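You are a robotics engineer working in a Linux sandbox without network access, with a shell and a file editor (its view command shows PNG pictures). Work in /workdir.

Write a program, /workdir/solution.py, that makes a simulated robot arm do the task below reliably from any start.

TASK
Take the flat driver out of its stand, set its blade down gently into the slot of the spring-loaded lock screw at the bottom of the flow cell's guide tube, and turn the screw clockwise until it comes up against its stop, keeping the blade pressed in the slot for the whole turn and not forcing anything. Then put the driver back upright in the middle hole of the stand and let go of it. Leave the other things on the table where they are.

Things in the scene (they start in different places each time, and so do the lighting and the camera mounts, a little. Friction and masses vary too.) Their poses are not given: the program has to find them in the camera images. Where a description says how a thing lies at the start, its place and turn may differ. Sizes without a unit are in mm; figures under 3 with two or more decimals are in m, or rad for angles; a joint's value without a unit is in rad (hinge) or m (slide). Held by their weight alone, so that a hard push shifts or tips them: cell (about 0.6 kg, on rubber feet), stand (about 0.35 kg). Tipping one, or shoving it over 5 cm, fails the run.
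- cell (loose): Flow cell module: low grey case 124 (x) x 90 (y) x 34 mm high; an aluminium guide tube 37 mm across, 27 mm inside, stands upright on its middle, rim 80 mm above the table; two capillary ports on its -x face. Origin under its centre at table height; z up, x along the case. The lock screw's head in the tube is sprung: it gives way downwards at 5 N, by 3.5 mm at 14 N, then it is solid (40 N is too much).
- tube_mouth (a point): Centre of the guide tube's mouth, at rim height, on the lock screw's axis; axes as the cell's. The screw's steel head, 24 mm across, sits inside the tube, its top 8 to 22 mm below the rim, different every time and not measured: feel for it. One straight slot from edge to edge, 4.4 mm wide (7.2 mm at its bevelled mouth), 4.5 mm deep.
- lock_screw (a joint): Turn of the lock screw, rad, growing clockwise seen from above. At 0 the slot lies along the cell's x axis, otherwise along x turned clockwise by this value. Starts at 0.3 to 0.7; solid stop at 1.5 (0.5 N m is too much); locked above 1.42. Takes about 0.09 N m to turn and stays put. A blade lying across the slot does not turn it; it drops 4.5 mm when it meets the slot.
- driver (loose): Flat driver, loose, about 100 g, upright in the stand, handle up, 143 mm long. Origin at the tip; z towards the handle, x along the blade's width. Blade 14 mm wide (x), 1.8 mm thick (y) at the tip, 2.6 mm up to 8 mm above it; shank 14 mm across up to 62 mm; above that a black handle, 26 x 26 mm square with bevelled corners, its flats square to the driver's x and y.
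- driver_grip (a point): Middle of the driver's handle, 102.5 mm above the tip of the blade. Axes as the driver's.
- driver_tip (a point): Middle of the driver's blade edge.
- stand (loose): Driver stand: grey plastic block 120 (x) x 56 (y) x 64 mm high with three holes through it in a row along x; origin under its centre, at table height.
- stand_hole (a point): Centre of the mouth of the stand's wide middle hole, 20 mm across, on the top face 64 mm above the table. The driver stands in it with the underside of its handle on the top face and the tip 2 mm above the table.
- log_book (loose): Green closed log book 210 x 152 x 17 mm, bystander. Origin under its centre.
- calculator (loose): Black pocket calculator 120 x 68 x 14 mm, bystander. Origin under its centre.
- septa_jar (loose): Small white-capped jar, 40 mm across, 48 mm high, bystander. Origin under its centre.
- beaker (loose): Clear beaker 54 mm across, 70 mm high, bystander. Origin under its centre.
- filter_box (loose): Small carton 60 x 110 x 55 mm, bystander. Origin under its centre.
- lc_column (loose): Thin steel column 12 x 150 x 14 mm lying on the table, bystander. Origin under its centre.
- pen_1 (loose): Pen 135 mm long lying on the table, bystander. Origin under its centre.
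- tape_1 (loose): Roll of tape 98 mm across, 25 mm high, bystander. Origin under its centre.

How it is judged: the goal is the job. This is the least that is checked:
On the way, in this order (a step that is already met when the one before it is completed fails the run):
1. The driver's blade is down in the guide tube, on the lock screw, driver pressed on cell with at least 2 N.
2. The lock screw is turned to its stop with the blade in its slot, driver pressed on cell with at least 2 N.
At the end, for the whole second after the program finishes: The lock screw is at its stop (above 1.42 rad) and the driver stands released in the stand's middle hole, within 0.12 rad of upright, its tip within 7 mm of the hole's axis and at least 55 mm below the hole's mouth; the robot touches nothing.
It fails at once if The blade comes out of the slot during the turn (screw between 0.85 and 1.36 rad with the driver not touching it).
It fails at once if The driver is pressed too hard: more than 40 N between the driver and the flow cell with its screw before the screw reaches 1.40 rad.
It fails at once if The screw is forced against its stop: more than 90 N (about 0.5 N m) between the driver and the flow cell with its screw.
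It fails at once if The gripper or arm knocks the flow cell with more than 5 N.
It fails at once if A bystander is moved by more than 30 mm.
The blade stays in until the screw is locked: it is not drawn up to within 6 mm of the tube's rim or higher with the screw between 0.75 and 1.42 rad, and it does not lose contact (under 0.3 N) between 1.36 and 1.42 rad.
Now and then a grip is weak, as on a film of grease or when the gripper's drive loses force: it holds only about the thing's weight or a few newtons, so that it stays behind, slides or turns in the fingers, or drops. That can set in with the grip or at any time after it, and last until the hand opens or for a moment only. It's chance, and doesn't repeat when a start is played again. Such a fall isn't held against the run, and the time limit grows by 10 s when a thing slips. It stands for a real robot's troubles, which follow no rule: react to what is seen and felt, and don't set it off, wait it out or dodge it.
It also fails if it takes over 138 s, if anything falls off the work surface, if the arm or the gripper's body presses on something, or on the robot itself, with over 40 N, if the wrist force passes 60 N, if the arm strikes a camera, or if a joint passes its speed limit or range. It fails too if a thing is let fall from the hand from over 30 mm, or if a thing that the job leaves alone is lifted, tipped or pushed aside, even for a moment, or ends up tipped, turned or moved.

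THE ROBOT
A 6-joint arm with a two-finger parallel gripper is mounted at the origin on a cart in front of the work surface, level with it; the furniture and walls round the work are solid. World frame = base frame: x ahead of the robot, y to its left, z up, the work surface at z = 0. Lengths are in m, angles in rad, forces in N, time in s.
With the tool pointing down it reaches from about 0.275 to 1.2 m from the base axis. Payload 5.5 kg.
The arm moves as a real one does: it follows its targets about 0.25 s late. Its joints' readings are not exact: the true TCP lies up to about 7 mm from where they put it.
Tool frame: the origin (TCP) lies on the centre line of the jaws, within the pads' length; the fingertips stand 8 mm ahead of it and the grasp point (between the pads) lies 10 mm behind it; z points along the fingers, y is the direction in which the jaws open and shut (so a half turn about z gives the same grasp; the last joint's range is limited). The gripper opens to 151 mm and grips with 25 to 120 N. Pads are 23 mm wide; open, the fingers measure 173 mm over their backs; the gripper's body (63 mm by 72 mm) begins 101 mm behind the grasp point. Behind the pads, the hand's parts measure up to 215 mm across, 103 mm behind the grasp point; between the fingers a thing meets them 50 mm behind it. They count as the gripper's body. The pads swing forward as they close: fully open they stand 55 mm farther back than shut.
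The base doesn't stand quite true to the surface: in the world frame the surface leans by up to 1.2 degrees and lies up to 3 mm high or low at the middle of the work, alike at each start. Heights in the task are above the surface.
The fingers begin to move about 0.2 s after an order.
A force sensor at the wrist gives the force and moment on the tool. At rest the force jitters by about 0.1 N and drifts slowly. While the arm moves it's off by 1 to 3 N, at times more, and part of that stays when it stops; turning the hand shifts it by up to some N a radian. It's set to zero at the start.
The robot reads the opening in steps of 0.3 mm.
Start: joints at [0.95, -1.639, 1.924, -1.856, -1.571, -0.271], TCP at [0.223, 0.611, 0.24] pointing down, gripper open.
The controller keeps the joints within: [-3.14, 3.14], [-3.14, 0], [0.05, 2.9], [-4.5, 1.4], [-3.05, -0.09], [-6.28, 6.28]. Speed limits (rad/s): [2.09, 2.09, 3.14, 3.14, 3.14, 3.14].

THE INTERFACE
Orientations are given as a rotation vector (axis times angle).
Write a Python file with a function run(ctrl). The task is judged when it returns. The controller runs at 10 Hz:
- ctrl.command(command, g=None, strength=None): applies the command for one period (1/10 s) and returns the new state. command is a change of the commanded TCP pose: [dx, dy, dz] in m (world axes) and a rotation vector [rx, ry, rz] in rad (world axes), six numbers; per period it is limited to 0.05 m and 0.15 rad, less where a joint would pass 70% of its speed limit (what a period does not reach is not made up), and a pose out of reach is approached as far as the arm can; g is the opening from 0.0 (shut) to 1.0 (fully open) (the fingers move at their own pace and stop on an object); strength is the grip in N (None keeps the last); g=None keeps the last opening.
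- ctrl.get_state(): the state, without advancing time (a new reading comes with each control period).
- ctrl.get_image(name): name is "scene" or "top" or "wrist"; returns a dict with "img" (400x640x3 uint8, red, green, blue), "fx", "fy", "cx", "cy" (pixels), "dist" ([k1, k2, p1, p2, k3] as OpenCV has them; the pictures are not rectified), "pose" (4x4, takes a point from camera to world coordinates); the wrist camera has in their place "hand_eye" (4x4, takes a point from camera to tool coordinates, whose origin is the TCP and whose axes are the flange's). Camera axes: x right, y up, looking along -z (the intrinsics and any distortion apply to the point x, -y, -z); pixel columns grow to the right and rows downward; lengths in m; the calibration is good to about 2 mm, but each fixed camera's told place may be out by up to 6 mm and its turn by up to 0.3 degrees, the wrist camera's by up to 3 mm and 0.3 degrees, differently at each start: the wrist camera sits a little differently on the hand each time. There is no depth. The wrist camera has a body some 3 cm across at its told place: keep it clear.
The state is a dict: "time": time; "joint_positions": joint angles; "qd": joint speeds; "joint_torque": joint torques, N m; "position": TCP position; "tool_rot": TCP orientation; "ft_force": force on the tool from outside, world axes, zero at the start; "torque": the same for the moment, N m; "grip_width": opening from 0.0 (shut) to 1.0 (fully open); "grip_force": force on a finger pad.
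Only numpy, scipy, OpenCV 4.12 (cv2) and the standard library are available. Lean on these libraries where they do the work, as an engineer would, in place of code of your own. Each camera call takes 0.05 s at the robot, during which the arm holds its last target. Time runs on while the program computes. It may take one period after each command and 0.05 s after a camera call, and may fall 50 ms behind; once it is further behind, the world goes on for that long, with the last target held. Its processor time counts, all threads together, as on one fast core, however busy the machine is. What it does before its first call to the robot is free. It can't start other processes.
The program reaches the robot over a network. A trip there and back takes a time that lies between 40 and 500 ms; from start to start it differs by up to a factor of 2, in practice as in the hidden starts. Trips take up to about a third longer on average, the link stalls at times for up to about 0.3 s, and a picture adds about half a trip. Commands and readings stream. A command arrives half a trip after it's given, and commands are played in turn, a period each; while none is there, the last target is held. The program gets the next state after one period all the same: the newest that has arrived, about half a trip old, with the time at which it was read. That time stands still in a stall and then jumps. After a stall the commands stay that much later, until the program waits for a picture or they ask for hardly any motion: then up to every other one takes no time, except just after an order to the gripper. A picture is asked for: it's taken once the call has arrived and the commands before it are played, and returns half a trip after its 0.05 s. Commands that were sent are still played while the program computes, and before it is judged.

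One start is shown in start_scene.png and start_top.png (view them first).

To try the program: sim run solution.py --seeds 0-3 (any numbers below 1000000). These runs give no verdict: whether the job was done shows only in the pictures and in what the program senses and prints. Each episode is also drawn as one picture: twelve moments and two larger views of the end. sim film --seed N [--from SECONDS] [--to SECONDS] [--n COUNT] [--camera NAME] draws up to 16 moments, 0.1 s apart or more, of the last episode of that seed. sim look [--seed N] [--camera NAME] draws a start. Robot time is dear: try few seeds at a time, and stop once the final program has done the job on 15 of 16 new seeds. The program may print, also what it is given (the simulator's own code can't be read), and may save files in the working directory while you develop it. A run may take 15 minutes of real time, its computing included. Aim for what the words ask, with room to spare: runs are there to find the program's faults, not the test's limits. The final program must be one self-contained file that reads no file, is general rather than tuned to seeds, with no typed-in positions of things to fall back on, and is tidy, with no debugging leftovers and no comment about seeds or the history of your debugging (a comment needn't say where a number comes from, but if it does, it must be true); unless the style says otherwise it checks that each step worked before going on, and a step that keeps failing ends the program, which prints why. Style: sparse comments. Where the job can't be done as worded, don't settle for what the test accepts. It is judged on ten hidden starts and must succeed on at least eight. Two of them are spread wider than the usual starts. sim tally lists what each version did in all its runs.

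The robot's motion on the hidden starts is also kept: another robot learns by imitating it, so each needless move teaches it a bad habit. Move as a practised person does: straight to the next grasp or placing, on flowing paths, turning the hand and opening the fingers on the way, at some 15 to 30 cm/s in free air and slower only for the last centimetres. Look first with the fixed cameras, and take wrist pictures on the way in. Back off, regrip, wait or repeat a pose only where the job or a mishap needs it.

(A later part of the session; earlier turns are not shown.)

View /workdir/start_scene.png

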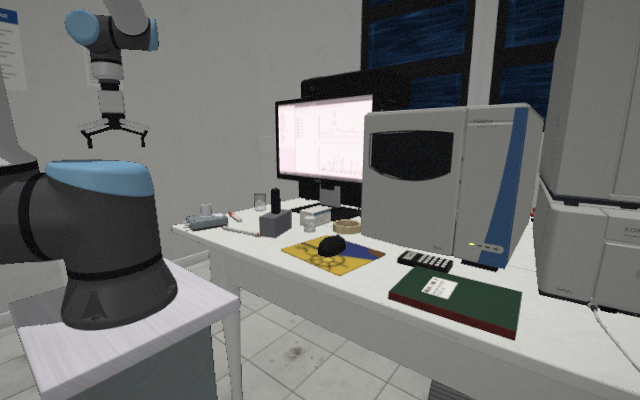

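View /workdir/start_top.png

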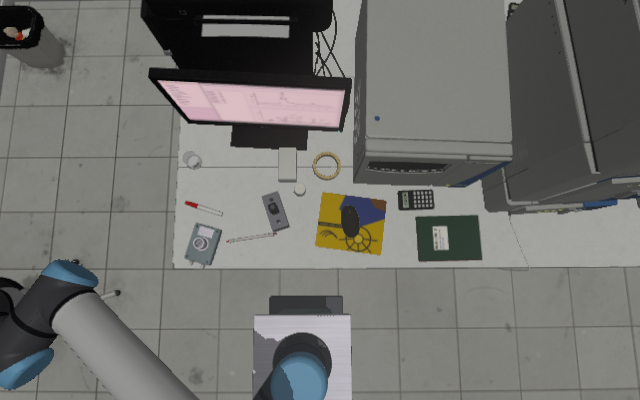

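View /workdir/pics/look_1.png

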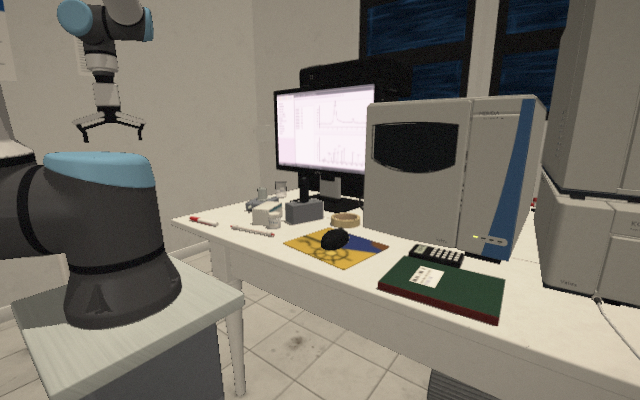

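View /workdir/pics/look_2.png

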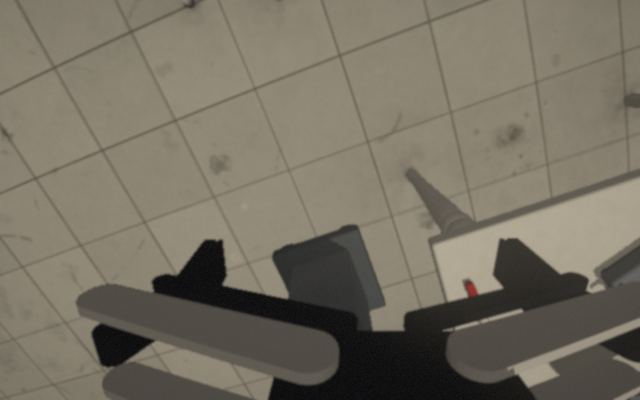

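```bash
cd /workdir; mkdir -p d; cat > probe.py <<'E'
import numpy as np, pickle, time
def run(ctrl):
    np.set_printoptions(precision=4,suppress=True)
    s=ctrl.get_state(); print(s)
    o={'s':s}
    for n in ('scene','top','wrist'):
        im=ctrl.get_image(n); o[n]=im
        print(n,{k:(np.array(v) if k!='img' else 0) for k,v in im.items()}, ctrl.get_state()['time'])
    pickle.dump(o,open('/workdir/d/p_%d.pkl'%(time.time()*1000),'wb'))
E
sim run probe.py --seeds 0-1; ls d pics
for i in $(seq 2 25); do sim look --seed $i --camera top; done
```

```text
seed 0: ran (2.63 s)
  peaks (forces smoothed over 0.04 s; joint_speed as a share of its limit): {'wrist_N': 0.03, 'joint_speed': 0.0}
  printed:
    {'time': 0.0, 'joint_positions': array([ 0.95  , -1.6387,  1.9242, -1.8563, -1.5708, -0.271 ]), 'qd': array([ 0.0006, -0.0001, -0.0016, -0.0003, -0.0002, -0.0004]), 'joint_torque': array([ -0.0033, -41.9403, -46.7975,  -4.4811,  -0.049 ,   0.0098]), 'position': array([0.2228, 0.6106, 0.24  ]), 'tool_rot': array([ 2.5741,  1.801 , -0.    ]), 'ft_force': array([0., 0., 0.]), 'torque': array([-0.    , -0.0005,  0.0003]), 'grip_force': 0.0, 'grip_width': 0.9990716180371354}
    scene {'img': 0, 'fx': array(294.744), 'fy': array(294.744), 'cx': array(318.3627), 'cy': array(202.9533), 'dist': array([-0.0329,  0.    ,  0.    ,  0.    ,  0.    ]), 'pose': array([[ 0.6059,  0.2104, -0.7672, -0.1813],
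           [-0.794 ,  0.1002, -0.5996, -0.6116],
           [-0.0493,  0.9725,  0.2278,  0.289 ],
           [ 0.    ,  0.    ,  0.    ,  1.    ]])} 0.2667
    top {'img': 0, 'fx': array(413.1365), 'fy': array(413.1365), 'cx': array(314.5622), 'cy': array(193.1504), 'dist': array([-0.0201,  0.    ,  0.    ,  0.    ,  0.    ]), 'pose': array([[ 0.0026,  0.9854, -0.17  ,  0.3067],
           [-0.9998, -0.0006, -0.0186, -0.067 ],
           [-0.0184,  0.17  ,  0.9853,  1.3815],
           [ 0.    ,  0.    ,  0.    ,  1.    ]])} 0.7583
    wrist {'img': 0, 'fx': array(341.878), 'fy': array(341.878), 'cx': array(326.6055), 'cy': array(201.854), 'dist': array([-0.0389,  0.    ,  0.    ,  0.    ,  0.    ]), 'hand_eye': array([[ 0.0005,  0.9415,  0.3371,  0.0907],
           [ 1.    , -0.0005, -0.0002, -0.0209],
           [ 0.    ,  0.3371, -0.9415, -0.2146],
           [ 0.    ,  0.    ,  0.    ,  1.    ]])} 1.2167
seed 1: ran (2.67 s)
  peaks (forces smoothed over 0.04 s; joint_speed as a share of its limit): {'wrist_N': 0.03, 'joint_speed': 0.0}
  printed:
    {'time': 0.0, 'joint_positions': array([ 0.95  , -1.6387,  1.9242, -1.8563, -1.5708, -0.271 ]), 'qd': array([-0.0002,  0.0004, -0.0014,  0.0001,  0.0021,  0.0006]), 'joint_torque': array([  0.0021, -41.9726, -46.7853,  -4.4774,  -0.0218,   0.0229]), 'position': array([0.2228, 0.6107, 0.24  ]), 'tool_rot': array([-2.5741, -1.801 , -0.    ]), 'ft_force': array([0., 0., 0.]), 'torque': array([0.0061, 0.004 , 0.0023]), 'grip_force': 0.0, 'grip_width': 0.9990716180371354}
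    scene {'img': 0, 'fx': array(294.744), 'fy': array(294.744), 'cx': array(318.3627), 'cy': array(202.9533), 'dist': array([-0.0329,  0.    ,  0.    ,  0.    ,  0.    ]), 'pose': array([[ 0.6081,  0.197 , -0.769 , -0.1651],
           [-0.7936,  0.1245, -0.5956, -0.5932],
           [-0.0216,  0.9725,  0.232 ,  0.292 ],
           [ 0.    ,  0.    ,  0.    ,  1.    ]])} 0.3083
    top {'img': 0, 'fx': array(413.1365), 'fy': array(413.1365), 'cx': array(314.5622), 'cy': array(193.1504), 'dist': array([-0.0201,  0.    ,  0.    ,  0.    ,  0.    ]), 'pose': array([[-0.0191,  0.9891, -0.1458,  0.3064],
           [-0.9997, -0.0214, -0.0138, -0.0776],
           [-0.0168,  0.1455,  0.9892,  1.3768],
           [ 0.    ,  0.    ,  0.    ,  1.    ]])} 0.7917
    wrist {'img': 0, 'fx': array(341.878), 'fy': array(341.878), 'cx': array(326.6055), 'cy': array(201.854), 'dist': array([-0.0389,  0.    ,  0.    ,  0.    ,  0.    ]), 'hand_eye': array([[ 0.0005,  0.9415,  0.3371,  0.0907],
           [ 1.    , -0.0005, -0.0002, -0.0209],
           [ 0.    ,  0.3371, -0.9415, -0.2146],
           [ 0.    ,  0.    ,  0.    ,  1.    ]])} 1.25
2 run
d:
p_1799220870719.pkl
p_1799220871415.pkl

pics:
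look_1.png
look_2.png
picture: /workdir/pics/look_3.png
picture: /workdir/pics/look_4.png
picture: /workdir/pics/look_5.png
picture: /workdir/pics/look_6.png
picture: /workdir/pics/look_7.png
picture: /workdir/pics/look_8.png
picture: /workdir/pics/look_9.png
picture: /workdir/pics/look_10.png
picture: /workdir/pics/look_11.png
picture: /workdir/pics/look_12.png
picture: /workdir/pics/look_13.png
picture: /workdir/pics/look_14.png
picture: /workdir/pics/look_15.png
picture: /workdir/pics/look_16.png
picture: /workdir/pics/look_17.png
picture: /workdir/pics/look_18.png
picture: /workdir/pics/look_19.png
picture: /workdir/pics/look_20.png
picture: /workdir/pics/look_21.png
picture: /workdir/pics/look_22.png
picture: /workdir/pics/look_23.png
picture: /workdir/pics/look_24.png
picture: /workdir/pics/look_25.png
picture: /workdir/pics/look_26.png
```

```bash
cd /workdir; cat > m.py <<'E'
import cv2,numpy as np
T=[]
for i in range(3,27):
    im=cv2.imread(f'pics/look_{i}.png'); 
    c=cv2.resize(im[110:290,150:390],None,fx=2,fy=2,interpolation=cv2.INTER_CUBIC)
    cv2.putText(c,str(i-1),(5,20),0,.7,(0,0,255),2);T.append(c)
print(im.shape)
for k in range(2):
    cv2.imwrite(f'm{k}.png',np.vstack([np.hstack(T[k*12+r*4:k*12+r*4+4]) for r in range(3)]))
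E
python3 m.py
```

View /workdir/m0.png

View /workdir/m1.png

```text
(400, 640, 3)
```

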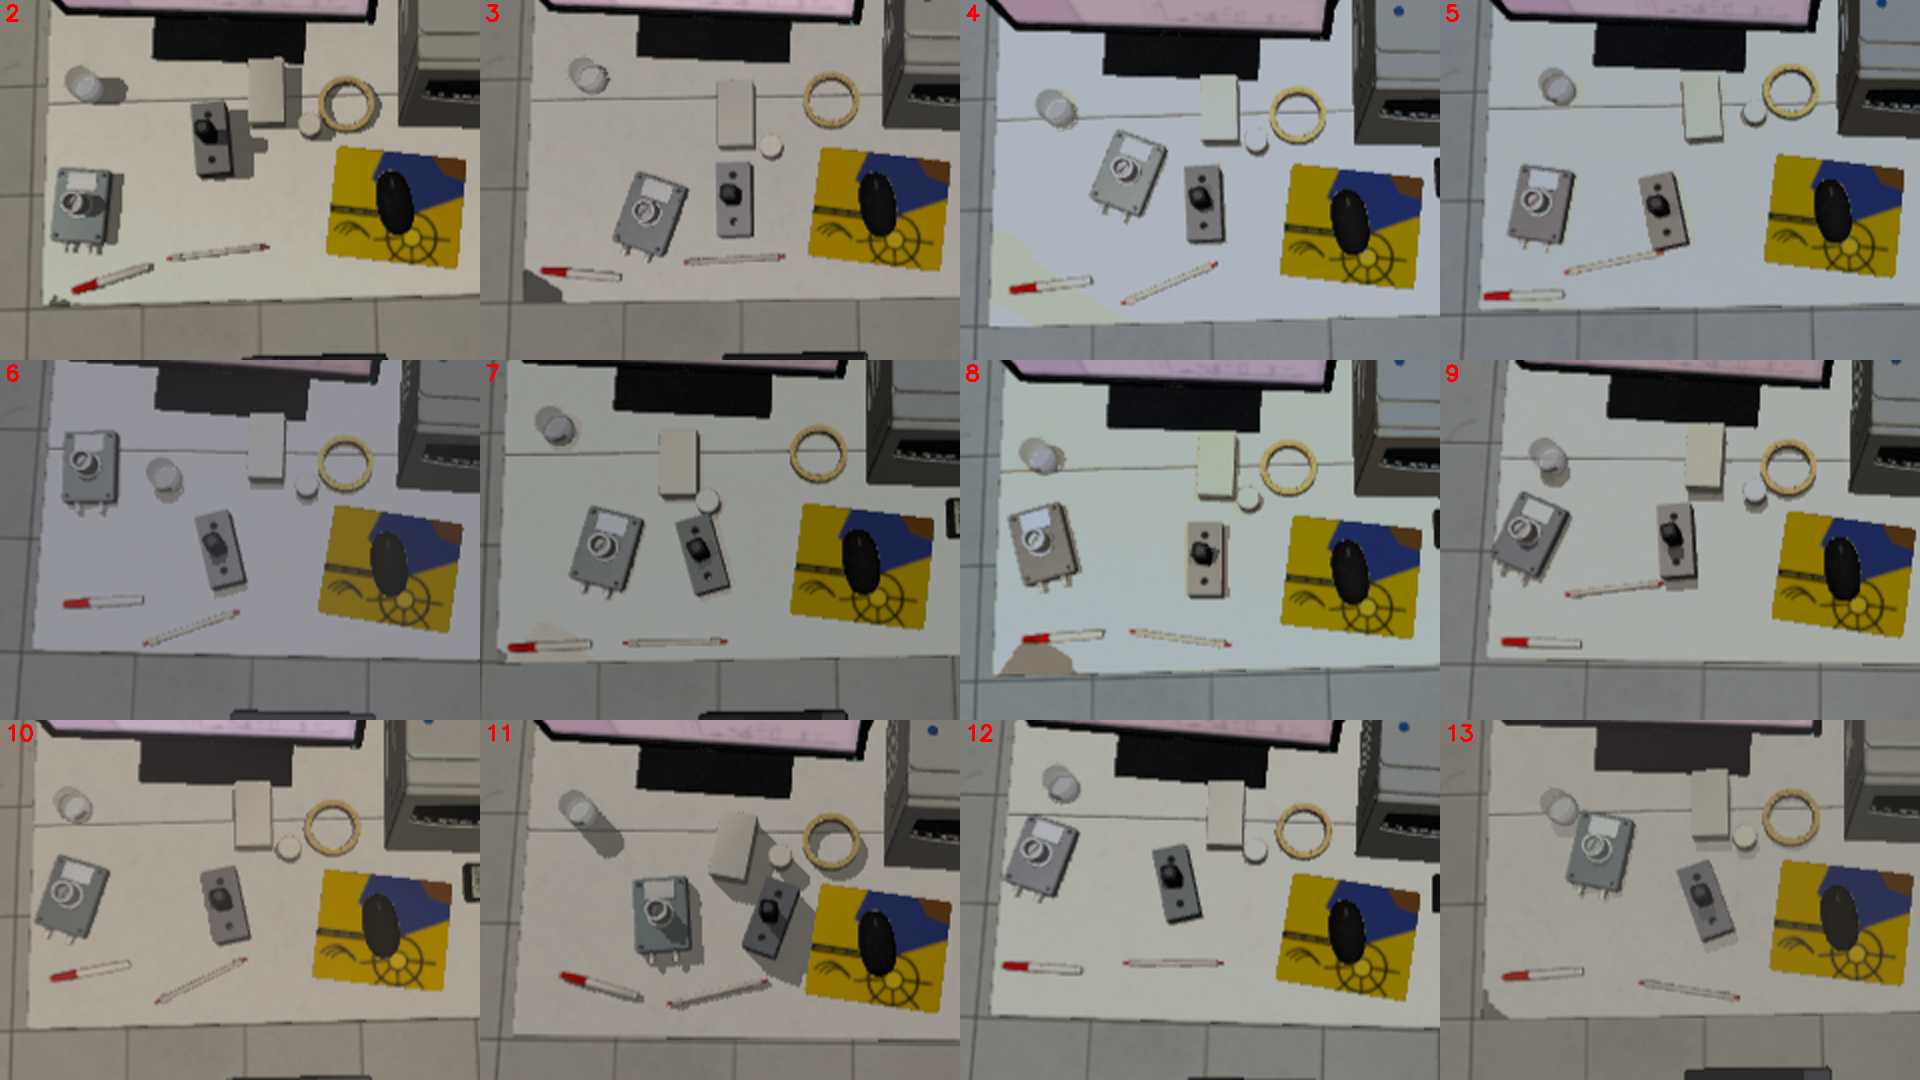

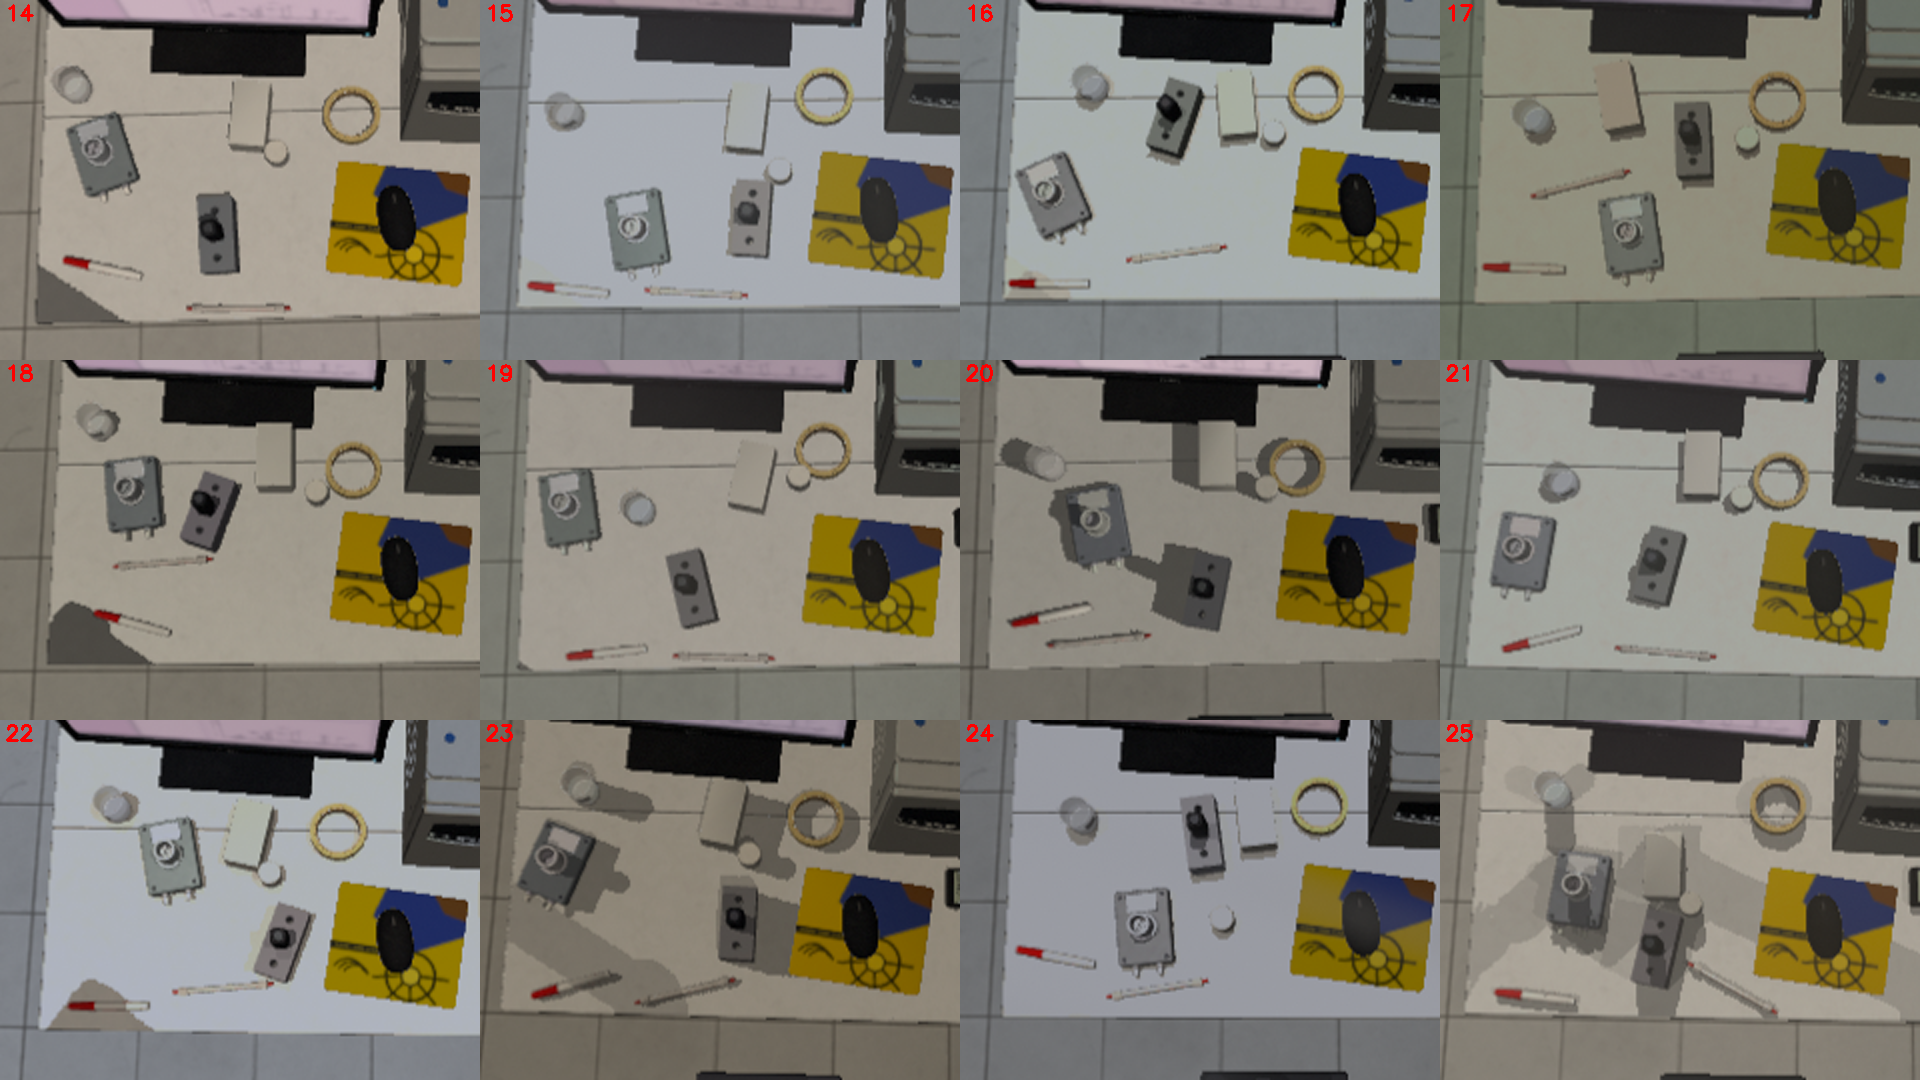

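```bash
cd /workdir; cat > g.py <<'E'
import pickle,glob,cv2,numpy as np
for k,f in enumerate(sorted(glob.glob('d/p_*'))):
    o=pickle.load(open(f,'rb'));c=o['top']
    K=np.array([[c['fx'],0,c['cx']],[0,c['fy'],c['cy']],[0,0,1]])
    T=np.linalg.inv(c['pose']@np.diag([1,-1,-1,1.]))
    out=[]
    for z in (0.034,0.064):
        X,Y=np.meshgrid(np.arange(.9,.2,-.001),np.arange(.7,-.2,-.001),indexing='ij')
        P=np.stack([X,Y,0*X+z],-1).reshape(-1,3)@T[:3,:3].T+T[:3,3]
        uv=cv2.projectPoints(P,np.zeros(3),np.zeros(3),K,np.array(c['dist']))[0].reshape(*X.shape,2).astype('f4')
        out.append(cv2.remap(c['img'],uv,None,cv2.INTER_CUBIC)[...,::-1])
    cv2.imwrite(f'o{k}.png',np.hstack(out))
cv2.imwrite('o.png',np.vstack([cv2.imread('o0.png'),cv2.imread('o1.png')]))
E
python3 g.py
```

View /workdir/o.png

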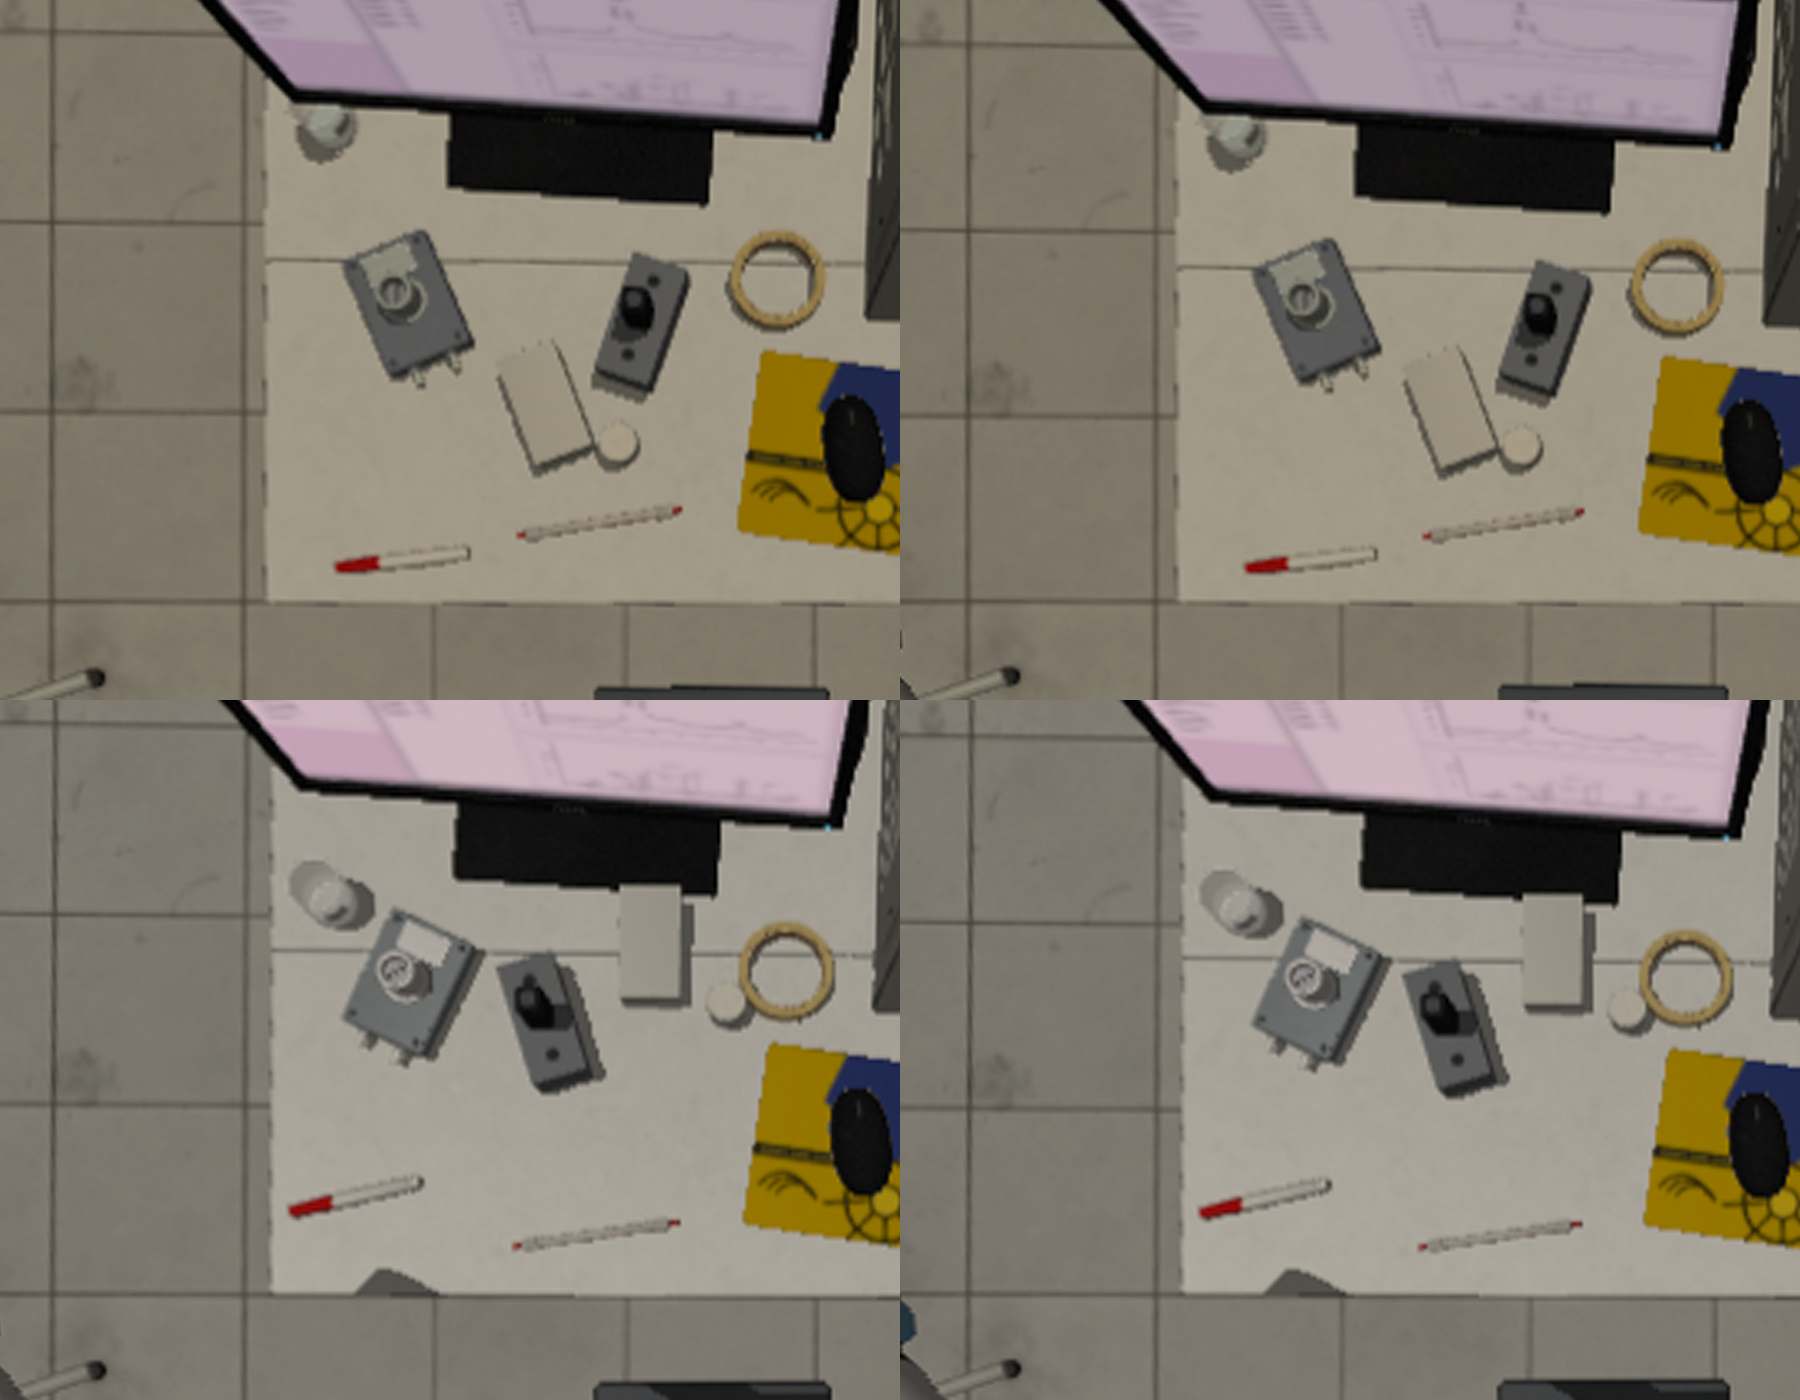

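```bash
cd /workdir; cat > probe2.py <<'E'
import numpy as np, pickle, time
from scipy.spatial.transform import Rotation as Rot
def down(y): return Rot.from_euler('z',y)*Rot.from_euler('x',np.pi)
def run(ctrl):
    np.set_printoptions(precision=4,suppress=True,linewidth=200)
    s=ctrl.get_state(); L=[];I=[]
    P=s['position'].copy();R=Rot.from_rotvec(s['tool_rot'])
    def step(p,r,g=None):
        nonlocal P,R
        s=ctrl.command(np.r_[p-P,(r*R.inv()).as_rotvec()],g);P,R=p,r;L.append((s,P,R.as_rotvec(),g))
    def go(p,y,T,g=None):
        p=np.array(p);p0,r0=P,R;d=(down(y)*r0.inv()).as_rotvec();n=int(T*10)
        for i in range(1,n+1):
            u=i/n;u=u*u*(3-2*u);step(p0+u*(p-p0),Rot.from_rotvec(u*d)*r0,g)
    def pic(n=8):
        for i in range(n): step(P,R)
        a=ctrl.get_state();im=ctrl.get_image('wrist');b=ctrl.get_state();I.append((im,b));print(a['time'],b['time'],b['position']-P,b['grip_width'],b['ft_force'],b['torque'])
    c=np.array([.595,.292]);st=np.array([.578,.057])
    go([c[0]+.02,c[1]-.09,.2],1.57,2.5,.4);pic()
    go([c[0]+.02,c[1]-.09,.15],1.57,.6);pic()
    go([c[0],c[1]-.09,.2],1.57,.6)
    go([*st,.2],np.pi-.33,2);pic()
    go([*st,.17],np.pi-.33,.6);pic()
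    go([*st,.17],np.pi-.33,1,.17);pic()
    pickle.dump((L,I),open('/workdir/d/q.pkl','wb'))
E
sim run probe2.py --seeds 1; cat > v.py <<'E'
import pickle,cv2,numpy as np
np.set_printoptions(precision=4,suppress=True,linewidth=200)
L,I=pickle.load(open('d/q.pkl','rb'))
for s,P,r,g in L: print('%.2f'%s['time'],P,s['position']-P,'%.3f'%s['grip_width'],s['ft_force'].round(2),s['torque'].round(3))
cv2.imwrite('o.png',np.vstack([np.hstack([cv2.resize(I[i][0]['img'][...,::-1],None,fx=1.5,fy=1.5,interpolation=cv2.INTER_CUBIC) for i in r]) for r in ((0,1),(2,4))]))
E
python3 v.py
```

View /workdir/o.png

```text
seed 1: ran (15.23 s)
  peaks (forces smoothed over 0.04 s; joint_speed as a share of its limit): {'wrist_N': 0.82, 'joint_speed': 0.35}
  printed:
    3.15 3.6833 [0. 0. 0.] 0.39962864721485414 [0.1614 0.629  0.0548] [-0.0137 -0.0032  0.0064]
    5.075 5.5833 [0. 0. 0.] 0.39962864721485414 [0.2032 0.3936 0.6015] [-0.0029 -0.0179 -0.0074]
    8.9667 9.4667 [ 0. -0. -0.] 0.39962864721485414 [0.16   0.8946 0.1133] [-0.0152 -0.0076 -0.0097]
    10.9 11.4167 [0. 0. 0.] 0.39962864721485414 [ 0.5508  0.7303 -0.0068] [-0.0116 -0.0173 -0.0113]
    13.2333 13.8 [-0.  0. -0.] 0.17021220159151196 [0.6007 0.7312 0.0845] [-0.0226 -0.0169 -0.0209]
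seed 1 drawn, picture: /workdir/pics/film_3_1.png
1 run
0.00 [0.2246 0.6087 0.2398] [-0.0018  0.0019  0.0002] 0.999 [0. 0. 0.] [0.006 0.004 0.002]
0.05 [0.2299 0.6032 0.2393] [-0.0071  0.0074  0.0007] 0.999 [-0.    0.02  0.09] [ 0.004 -0.004 -0.002]
0.17 [0.2384 0.5944 0.2384] [-0.0156  0.0162  0.0016] 0.999 [ 0.02 -0.05 -0.09] [ 0.003  0.001 -0.001]
0.28 [0.2497 0.5826 0.2373] [-0.0267  0.0278  0.0027] 0.999 [-0.01  0.21 -0.17] [ 0.027  0.027 -0.   ]
0.38 [0.2636 0.5682 0.2358] [-0.0393  0.0409  0.004 ] 0.977 [-0.61  0.27 -0.19] [ 0.052  0.049 -0.001]
0.47 [0.2797 0.5513 0.2342] [-0.0527  0.0549  0.0054] 0.907 [-0.19  1.4   0.49] [ 0.082  0.081 -0.001]
0.57 [0.2978 0.5325 0.2324] [-0.0653  0.0682  0.0067] 0.807 [0.28 1.6  1.13] [ 0.091  0.081 -0.009]
0.66 [0.3176 0.5119 0.2303] [-0.0788  0.0823  0.0081] 0.707 [-0.03  1.01 -0.59] [ 0.078  0.071 -0.006]
0.78 [0.3387 0.4899 0.2282] [-0.0875  0.0917  0.009 ] 0.544 [-0.38  1.09 -1.28] [0.102 0.083 0.004]
0.82 [0.3608 0.4668 0.2259] [-0.1056  0.1107  0.0109] 0.507 [-0.32  1.17 -0.91] [0.025 0.014 0.008]
0.92 [0.3838 0.4429 0.2236] [-0.1167  0.1223  0.012 ] 0.405 [-1.19  1.16 -0.53] [0.072 0.063 0.009]
1.03 [0.4071 0.4186 0.2212] [-0.1241  0.1304  0.0129] 0.400 [-1.33 -0.17  1.67] [ 0.097  0.084 -0.01 ]
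1.13 [0.4306 0.3941 0.2188] [-0.131   0.1379  0.0136] 0.400 [-1.56  1.19 -0.57] [0.084 0.064 0.   ]
1.27 [0.454  0.3697 0.2164] [-0.1289  0.1363  0.0134] 0.400 [0.26 1.5  0.36] [0.05  0.05  0.001]
1.29 [0.4769 0.3458 0.2141] [-0.1467  0.155   0.0152] 0.400 [-0.45  0.29  1.77] [0.045 0.046 0.006]
1.47 [0.4991 0.3228 0.2118] [-0.131   0.1392  0.0136] 0.400 [ 0.59  1.73 -1.46] [ 0.021  0.018 -0.002]
1.56 [0.5202 0.3008 0.2097] [-0.1313  0.1398  0.0136] 0.400 [-0.47  0.86  0.15] [ 0.015 -0.    -0.002]
1.68 [0.54   0.2802 0.2077] [-0.1222  0.1306  0.0127] 0.400 [-0.62  0.56 -0.04] [-0.008  0.002  0.005]
1.73 [0.5581 0.2613 0.2058] [-0.1307  0.1394  0.0136] 0.400 [-1.45  0.09 -0.17] [-0.004 -0.013 -0.008]
1.82 [0.5742 0.2445 0.2042] [-0.1257  0.1343  0.0131] 0.400 [0.45 1.78 1.14] [-0.013 -0.024  0.001]
1.98 [0.5881 0.23   0.2027] [-0.1023  0.1097  0.0106] 0.400 [-0.44  0.26  0.53] [-0.032 -0.044 -0.001]
2.08 [0.5994 0.2182 0.2016] [-0.094   0.1009  0.0098] 0.400 [ 1.52  0.56 -0.2 ] [-0.053 -0.045 -0.001]
2.16 [0.6079 0.2094 0.2007] [-0.0855  0.0919  0.009 ] 0.400 [ 1.56  1.41 -1.08] [-0.058 -0.043  0.006]
2.28 [0.6132 0.2039 0.2002] [-0.0672  0.0724  0.0071] 0.400 [1.76 0.58 1.36] [-0.075 -0.066  0.002]
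2.37 [0.615 0.202 0.2  ] [-0.0549  0.0592  0.0058] 0.400 [1.28 0.65 0.59] [-0.078 -0.079 -0.003]
2.48 [0.615 0.202 0.2  ] [-0.0385  0.0418  0.0041] 0.400 [ 0.56 -0.17 -0.65] [-0.092 -0.086  0.003]
2.55 [0.615 0.202 0.2  ] [-0.0288  0.0313  0.0031] 0.400 [ 0.52  0.46 -0.89] [-0.088 -0.074 -0.003]
2.65 [0.615 0.202 0.2  ] [-0.0181  0.0198  0.002 ] 0.400 [1.03 0.22 0.82] [-0.097 -0.096  0.   ]
2.76 [0.615 0.202 0.2  ] [-0.0097  0.0107  0.001 ] 0.400 [ 0.14 -0.47  1.15] [-0.108 -0.105 -0.001]
2.83 [0.615 0.202 0.2  ] [-0.0062  0.0069  0.0007] 0.400 [ 0.53 -0.21  0.25] [-0.103 -0.093 -0.007]
2.98 [0.615 0.202 0.2  ] [-0.002   0.0022  0.0002] 0.400 [-0.25  0.19 -0.1 ] [-0.053 -0.036  0.004]
3.08 [0.615 0.202 0.2  ] [-0.001   0.0011  0.0001] 0.400 [0.07 0.25 0.06] [-0.024 -0.029 -0.002]
3.15 [0.615 0.202 0.2  ] [-0.0006  0.0006  0.0001] 0.400 [0.26 0.61 0.22] [-0.023 -0.021  0.009]
3.72 [0.615  0.202  0.1963] [-0.     -0.      0.0037] 0.400 [0.03 0.58 0.08] [-0.012 -0.01  -0.007]
3.81 [0.615 0.202 0.187] [-0.    -0.     0.013] 0.400 [-0.03  0.67 -0.1 ] [-0.015 -0.007 -0.003]
3.89 [0.615 0.202 0.175] [-0.    -0.     0.025] 0.400 [0.15 0.62 0.04] [-0.014 -0.012  0.002]
4.08 [0.615 0.202 0.163] [ 0.0001 -0.      0.0365] 0.400 [-0.02  0.93  0.1 ] [-0.023  0.     0.007]
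4.18 [0.615  0.202  0.1537] [0.0002 0.     0.0429] 0.400 [0.03 0.29 0.49] [-0.005 -0.012  0.003]
4.27 [0.615 0.202 0.15 ] [0.0002 0.     0.042 ] 0.400 [0.82 0.09 0.78] [-0.009 -0.01  -0.002]
4.36 [0.615 0.202 0.15 ] [0.0003 0.     0.0346] 0.400 [0.93 0.2  1.32] [-0.023 -0.005 -0.002]
4.48 [0.615 0.202 0.15 ] [0.0002 0.     0.0228] 0.400 [0.17 0.42 0.37] [-0.012 -0.001 -0.006]
4.58 [0.615 0.202 0.15 ] [0.0001 0.     0.0146] 0.400 [1.12 0.24 0.42] [-0.02  -0.011 -0.008]
4.68 [0.615 0.202 0.15 ] [-0.     -0.      0.0074] 0.400 [ 0.44 -0.12 -0.72] [-0.019 -0.006 -0.004]
4.78 [0.615 0.202 0.15 ] [-0.0001 -0.      0.0036] 0.400 [ 0.26  0.24 -0.26] [-0.008 -0.01   0.   ]
4.87 [0.615 0.202 0.15 ] [-0.    -0.     0.002] 0.400 [0.59 0.39 0.19] [-0.01  -0.017 -0.004]
4.97 [0.615 0.202 0.15 ] [-0.     -0.      0.0009] 0.400 [ 0.22 -0.04  0.37] [-0.002 -0.009 -0.002]
5.08 [0.615 0.202 0.15 ] [ 0.     -0.      0.0004] 0.400 [0.17 0.27 0.26] [-0.014 -0.007 -0.009]
5.66 [0.6135 0.202  0.1537] [ 0.0015 -0.     -0.0037] 0.400 [0.17 0.39 0.67] [-0.003 -0.012  0.002]
5.76 [0.6098 0.202  0.163 ] [ 0.0052 -0.     -0.013 ] 0.400 [0.23 0.41 0.45] [-0.012 -0.011 -0.014]
5.88 [0.605 0.202 0.175] [ 0.01  -0.    -0.025] 0.400 [0.29 0.4  0.41] [-0.004 -0.026  0.001]
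5.96 [0.6002 0.202  0.187 ] [ 0.0146 -0.     -0.0367] 0.400 [-0.01  0.36 -0.02] [-0.009 -0.025 -0.004]
6.06 [0.5965 0.202  0.1963] [ 0.0174 -0.     -0.0439] 0.400 [ 0.79 -0.06  0.14] [-0.007 -0.05  -0.007]
6.16 [0.595 0.202 0.2  ] [ 0.0167 -0.     -0.0424] 0.400 [ 0.8   0.71 -1.18] [-0.026 -0.042  0.005]
6.28 [0.5949 0.2009 0.2   ] [ 0.0131  0.0011 -0.0325] 0.400 [ 0.07  0.46 -0.06] [-0.024 -0.02   0.001]
6.38 [0.5945 0.1979 0.2   ] [ 0.0093  0.0041 -0.0217] 0.400 [-0.54  0.48 -0.19] [-0.021  0.007 -0.01 ]
6.47 [0.594  0.1932 0.2   ] [ 0.007   0.0088 -0.0141] 0.400 [ 0.28  0.19 -0.31] [-0.023  0.025 -0.006]
6.57 [0.5932 0.1869 0.2   ] [ 0.0051  0.0151 -0.0074] 0.400 [-0.06  1.04  0.48] [-0.012  0.019 -0.005]
6.67 [0.5923 0.1793 0.2   ] [ 0.0043  0.0221 -0.0036] 0.400 [-0.04  0.36  0.83] [ 0.019  0.015 -0.007]
6.78 [0.5913 0.1707 0.2   ] [ 0.0043  0.0294 -0.0016] 0.400 [-0.16  0.75 -0.15] [ 0.019 -0.007 -0.001]
6.86 [0.5902 0.1611 0.2   ] [ 0.0048  0.037  -0.0009] 0.400 [ 0.57  1.68 -0.24] [ 0.035 -0.    -0.005]
6.96 [0.589 0.151 0.2  ] [ 0.0054  0.0435 -0.0004] 0.400 [-0.73  1.48  0.42] [ 0.038 -0.019 -0.012]
7.07 [0.5878 0.1403 0.2   ] [ 0.0058  0.0484 -0.0002] 0.400 [ 0.72 -0.15  0.02] [ 0.033 -0.005 -0.01 ]
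7.16 [0.5865 0.1295 0.2   ] [ 0.0063  0.0532 -0.0001] 0.400 [-0.56  2.48 -0.08] [ 0.022 -0.013 -0.002]
7.26 [0.5852 0.1187 0.2   ] [ 0.0067  0.0562 -0.    ] 0.400 [ 0.09 -0.06 -0.37] [ 0.024 -0.017  0.005]
7.38 [0.584 0.108 0.2  ] [ 0.0068  0.0565 -0.    ] 0.400 [-0.61  0.1   0.38] [ 0.011 -0.016 -0.014]
7.47 [0.5828 0.0979 0.2   ] [0.007  0.0579 0.    ] 0.400 [ 0.97 -0.16  1.33] [ 0.005 -0.016 -0.007]
7.58 [0.5817 0.0883 0.2   ] [0.0067 0.0555 0.    ] 0.400 [-0.28  0.71  0.06] [-0.005 -0.011 -0.008]
7.67 [0.5807 0.0797 0.2   ] [0.0066 0.0545 0.    ] 0.400 [ 0.67 -1.16 -0.08] [-0.011 -0.014 -0.01 ]
7.76 [0.5798 0.0721 0.2   ] [0.0065 0.0532 0.    ] 0.400 [ 0.48 -1.32  2.25] [-0.006 -0.009 -0.019]
7.88 [0.579  0.0658 0.2   ] [0.0058 0.0473 0.    ] 0.400 [ 0.17  1.16 -0.33] [-0.026 -0.007 -0.012]
7.96 [0.5785 0.0611 0.2   ] [0.0053 0.0435 0.    ] 0.400 [1.35 1.64 0.94] [-0.027 -0.009 -0.016]
8.03 [0.5781 0.0581 0.2   ] [0.0048 0.0392 0.    ] 0.400 [-0.85  1.87 -0.06] [-0.034 -0.01  -0.01 ]
8.17 [0.578 0.057 0.2  ] [0.0035 0.0282 0.    ] 0.400 [ 0.79 -0.01 -0.18] [-0.047 -0.008 -0.012]
8.26 [0.578 0.057 0.2  ] [0.0026 0.0209 0.    ] 0.400 [-0.44  0.25 -0.09] [-0.055 -0.003 -0.003]
8.36 [0.578 0.057 0.2  ] [0.0018 0.014  0.    ] 0.400 [-0.62  0.34 -0.18] [-0.062 -0.    -0.003]
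8.46 [0.578 0.057 0.2  ] [0.0011 0.0086 0.    ] 0.400 [ 0.32  0.63 -0.46] [-0.065  0.002 -0.006]
8.57 [0.578 0.057 0.2  ] [0.0006 0.0042 0.    ] 0.400 [ 0.59  0.66 -0.39] [-0.065 -0.004 -0.005]
8.66 [0.578 0.057 0.2  ] [ 0.0003  0.0024 -0.    ] 0.400 [-0.34  0.79 -0.31] [-0.053 -0.006 -0.006]
8.76 [0.578 0.057 0.2  ] [0.0002 0.0011 0.    ] 0.400 [ 0.45  0.76 -0.1 ] [-0.038 -0.013  0.005]
8.88 [0.578 0.057 0.2  ] [0.0001 0.0004 0.    ] 0.400 [-0.05  0.71  0.15] [-0.019 -0.008 -0.015]
8.97 [0.578 0.057 0.2  ] [0.     0.0002 0.    ] 0.400 [-0.04  0.8   0.07] [-0.011 -0.009 -0.005]
9.57 [0.578  0.057  0.1978] [-0.     -0.      0.0022] 0.400 [0.14 0.79 0.15] [-0.008 -0.012 -0.015]
9.72 [0.578  0.057  0.1922] [-0.      0.      0.0078] 0.400 [0.18 0.83 0.11] [-0.016 -0.002 -0.017]
9.81 [0.578 0.057 0.185] [ 0.    -0.     0.015] 0.400 [0.12 0.83 0.11] [-0.016 -0.01  -0.006]
9.91 [0.578  0.057  0.1778] [ 0.     -0.      0.0221] 0.400 [-0.03  0.84  0.21] [-0.016 -0.006 -0.006]
9.93 [0.578  0.057  0.1722] [ 0.     -0.      0.0275] 0.400 [-0.13  0.91  0.22] [-0.014 -0.007 -0.009]
10.03 [0.578 0.057 0.17 ] [ 0.0001 -0.      0.0284] 0.400 [0.22 0.65 0.35] [-0.019 -0.017 -0.012]
10.18 [0.578 0.057 0.17 ] [ 0.0001 -0.      0.0223] 0.400 [0.56 1.13 1.39] [-0.012 -0.013 -0.026]
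10.31 [0.578 0.057 0.17 ] [ 0.0001 -0.      0.015 ] 0.400 [1.33 0.1  0.13] [-0.014 -0.008 -0.006]
10.38 [0.578 0.057 0.17 ] [ 0.     -0.      0.0106] 0.400 [0.62 0.47 0.04] [-0.013 -0.008 -0.008]
10.48 [0.578 0.057 0.17 ] [-0.     0.     0.006] 0.400 [1.08 0.66 0.16] [-0.016 -0.011 -0.021]
10.59 [0.578 0.057 0.17 ] [-0.      0.      0.0029] 0.400 [ 0.68  0.89 -0.39] [-0.017 -0.011 -0.016]
10.72 [0.578 0.057 0.17 ] [-0.      0.      0.0012] 0.400 [ 0.18  0.56 -0.03] [-0.015 -0.014 -0.009]
10.77 [0.578 0.057 0.17 ] [-0.     -0.      0.0008] 0.400 [ 0.26  0.68 -0.2 ] [-0.016 -0.008 -0.012]
10.90 [0.578 0.057 0.17 ] [-0.      0.      0.0003] 0.400 [0.64 0.77 0.21] [-0.015 -0.015 -0.007]
11.53 [0.578 0.057 0.17 ] [-0.  0. -0.] 0.400 [ 0.55  0.76 -0.1 ] [-0.019 -0.01  -0.017]
11.62 [0.578 0.057 0.17 ] [-0. -0. -0.] 0.400 [ 0.53  0.76 -0.07] [-0.017 -0.012 -0.02 ]
11.72 [0.578 0.057 0.17 ] [ 0. -0.  0.] 0.400 [0.62 0.63 0.  ] [-0.023 -0.015 -0.015]
11.82 [0.578 0.057 0.17 ] [0. 0. 0.] 0.400 [ 0.63  0.63 -0.08] [-0.018 -0.021 -0.022]
11.93 [0.578 0.057 0.17 ] [0. 0. 0.] 0.400 [0.64 0.64 0.02] [-0.018 -0.005 -0.013]
12.00 [0.578 0.057 0.17 ] [ 0. -0.  0.] 0.366 [ 0.73  0.49 -0.26] [-0.014 -0.013 -0.017]
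12.09 [0.578 0.057 0.17 ] [-0. -0. -0.] 0.270 [ 0.72  0.63 -0.11] [-0.021 -0.018 -0.015]
12.20 [0.578 0.057 0.17 ] [-0. -0.  0.] 0.172 [ 0.6   0.79 -0.14] [-0.016 -0.011 -0.018]
12.33 [0.578 0.057 0.17 ] [-0. -0.  0.] 0.170 [0.59 0.58 0.06] [-0.02  -0.001 -0.02 ]
12.43 [0.578 0.057 0.17 ] [0. 0. 0.] 0.170 [0.57 0.66 0.04] [-0.009 -0.009 -0.013]
12.53 [0.578 0.057 0.17 ] [-0. -0. -0.] 0.170 [ 0.55  0.63 -0.08] [-0.022 -0.009 -0.016]
12.63 [0.578 0.057 0.17 ] [ 0. -0.  0.] 0.170 [0.54 0.68 0.18] [-0.011 -0.012 -0.012]
12.73 [0.578 0.057 0.17 ] [-0.  0.  0.] 0.170 [0.57 0.63 0.08] [-0.016 -0.023 -0.016]
12.82 [0.578 0.057 0.17 ] [-0.  0.  0.] 0.170 [0.65 0.69 0.06] [-0.021 -0.014 -0.02 ]
12.92 [0.578 0.057 0.17 ] [-0.  0. -0.] 0.170 [0.47 0.67 0.13] [-0.009 -0.01  -0.018]
13.00 [0.578 0.057 0.17 ] [0. 0. 0.] 0.170 [0.61 0.58 0.05] [-0.019 -0.012 -0.019]
13.12 [0.578 0.057 0.17 ] [0. 0. 0.] 0.170 [0.68 0.68 0.07] [-0.017 -0.005 -0.017]
13.23 [0.578 0.057 0.17 ] [-0.  0.  0.] 0.170 [0.55 0.64 0.05] [-0.013 -0.016 -0.015]
```

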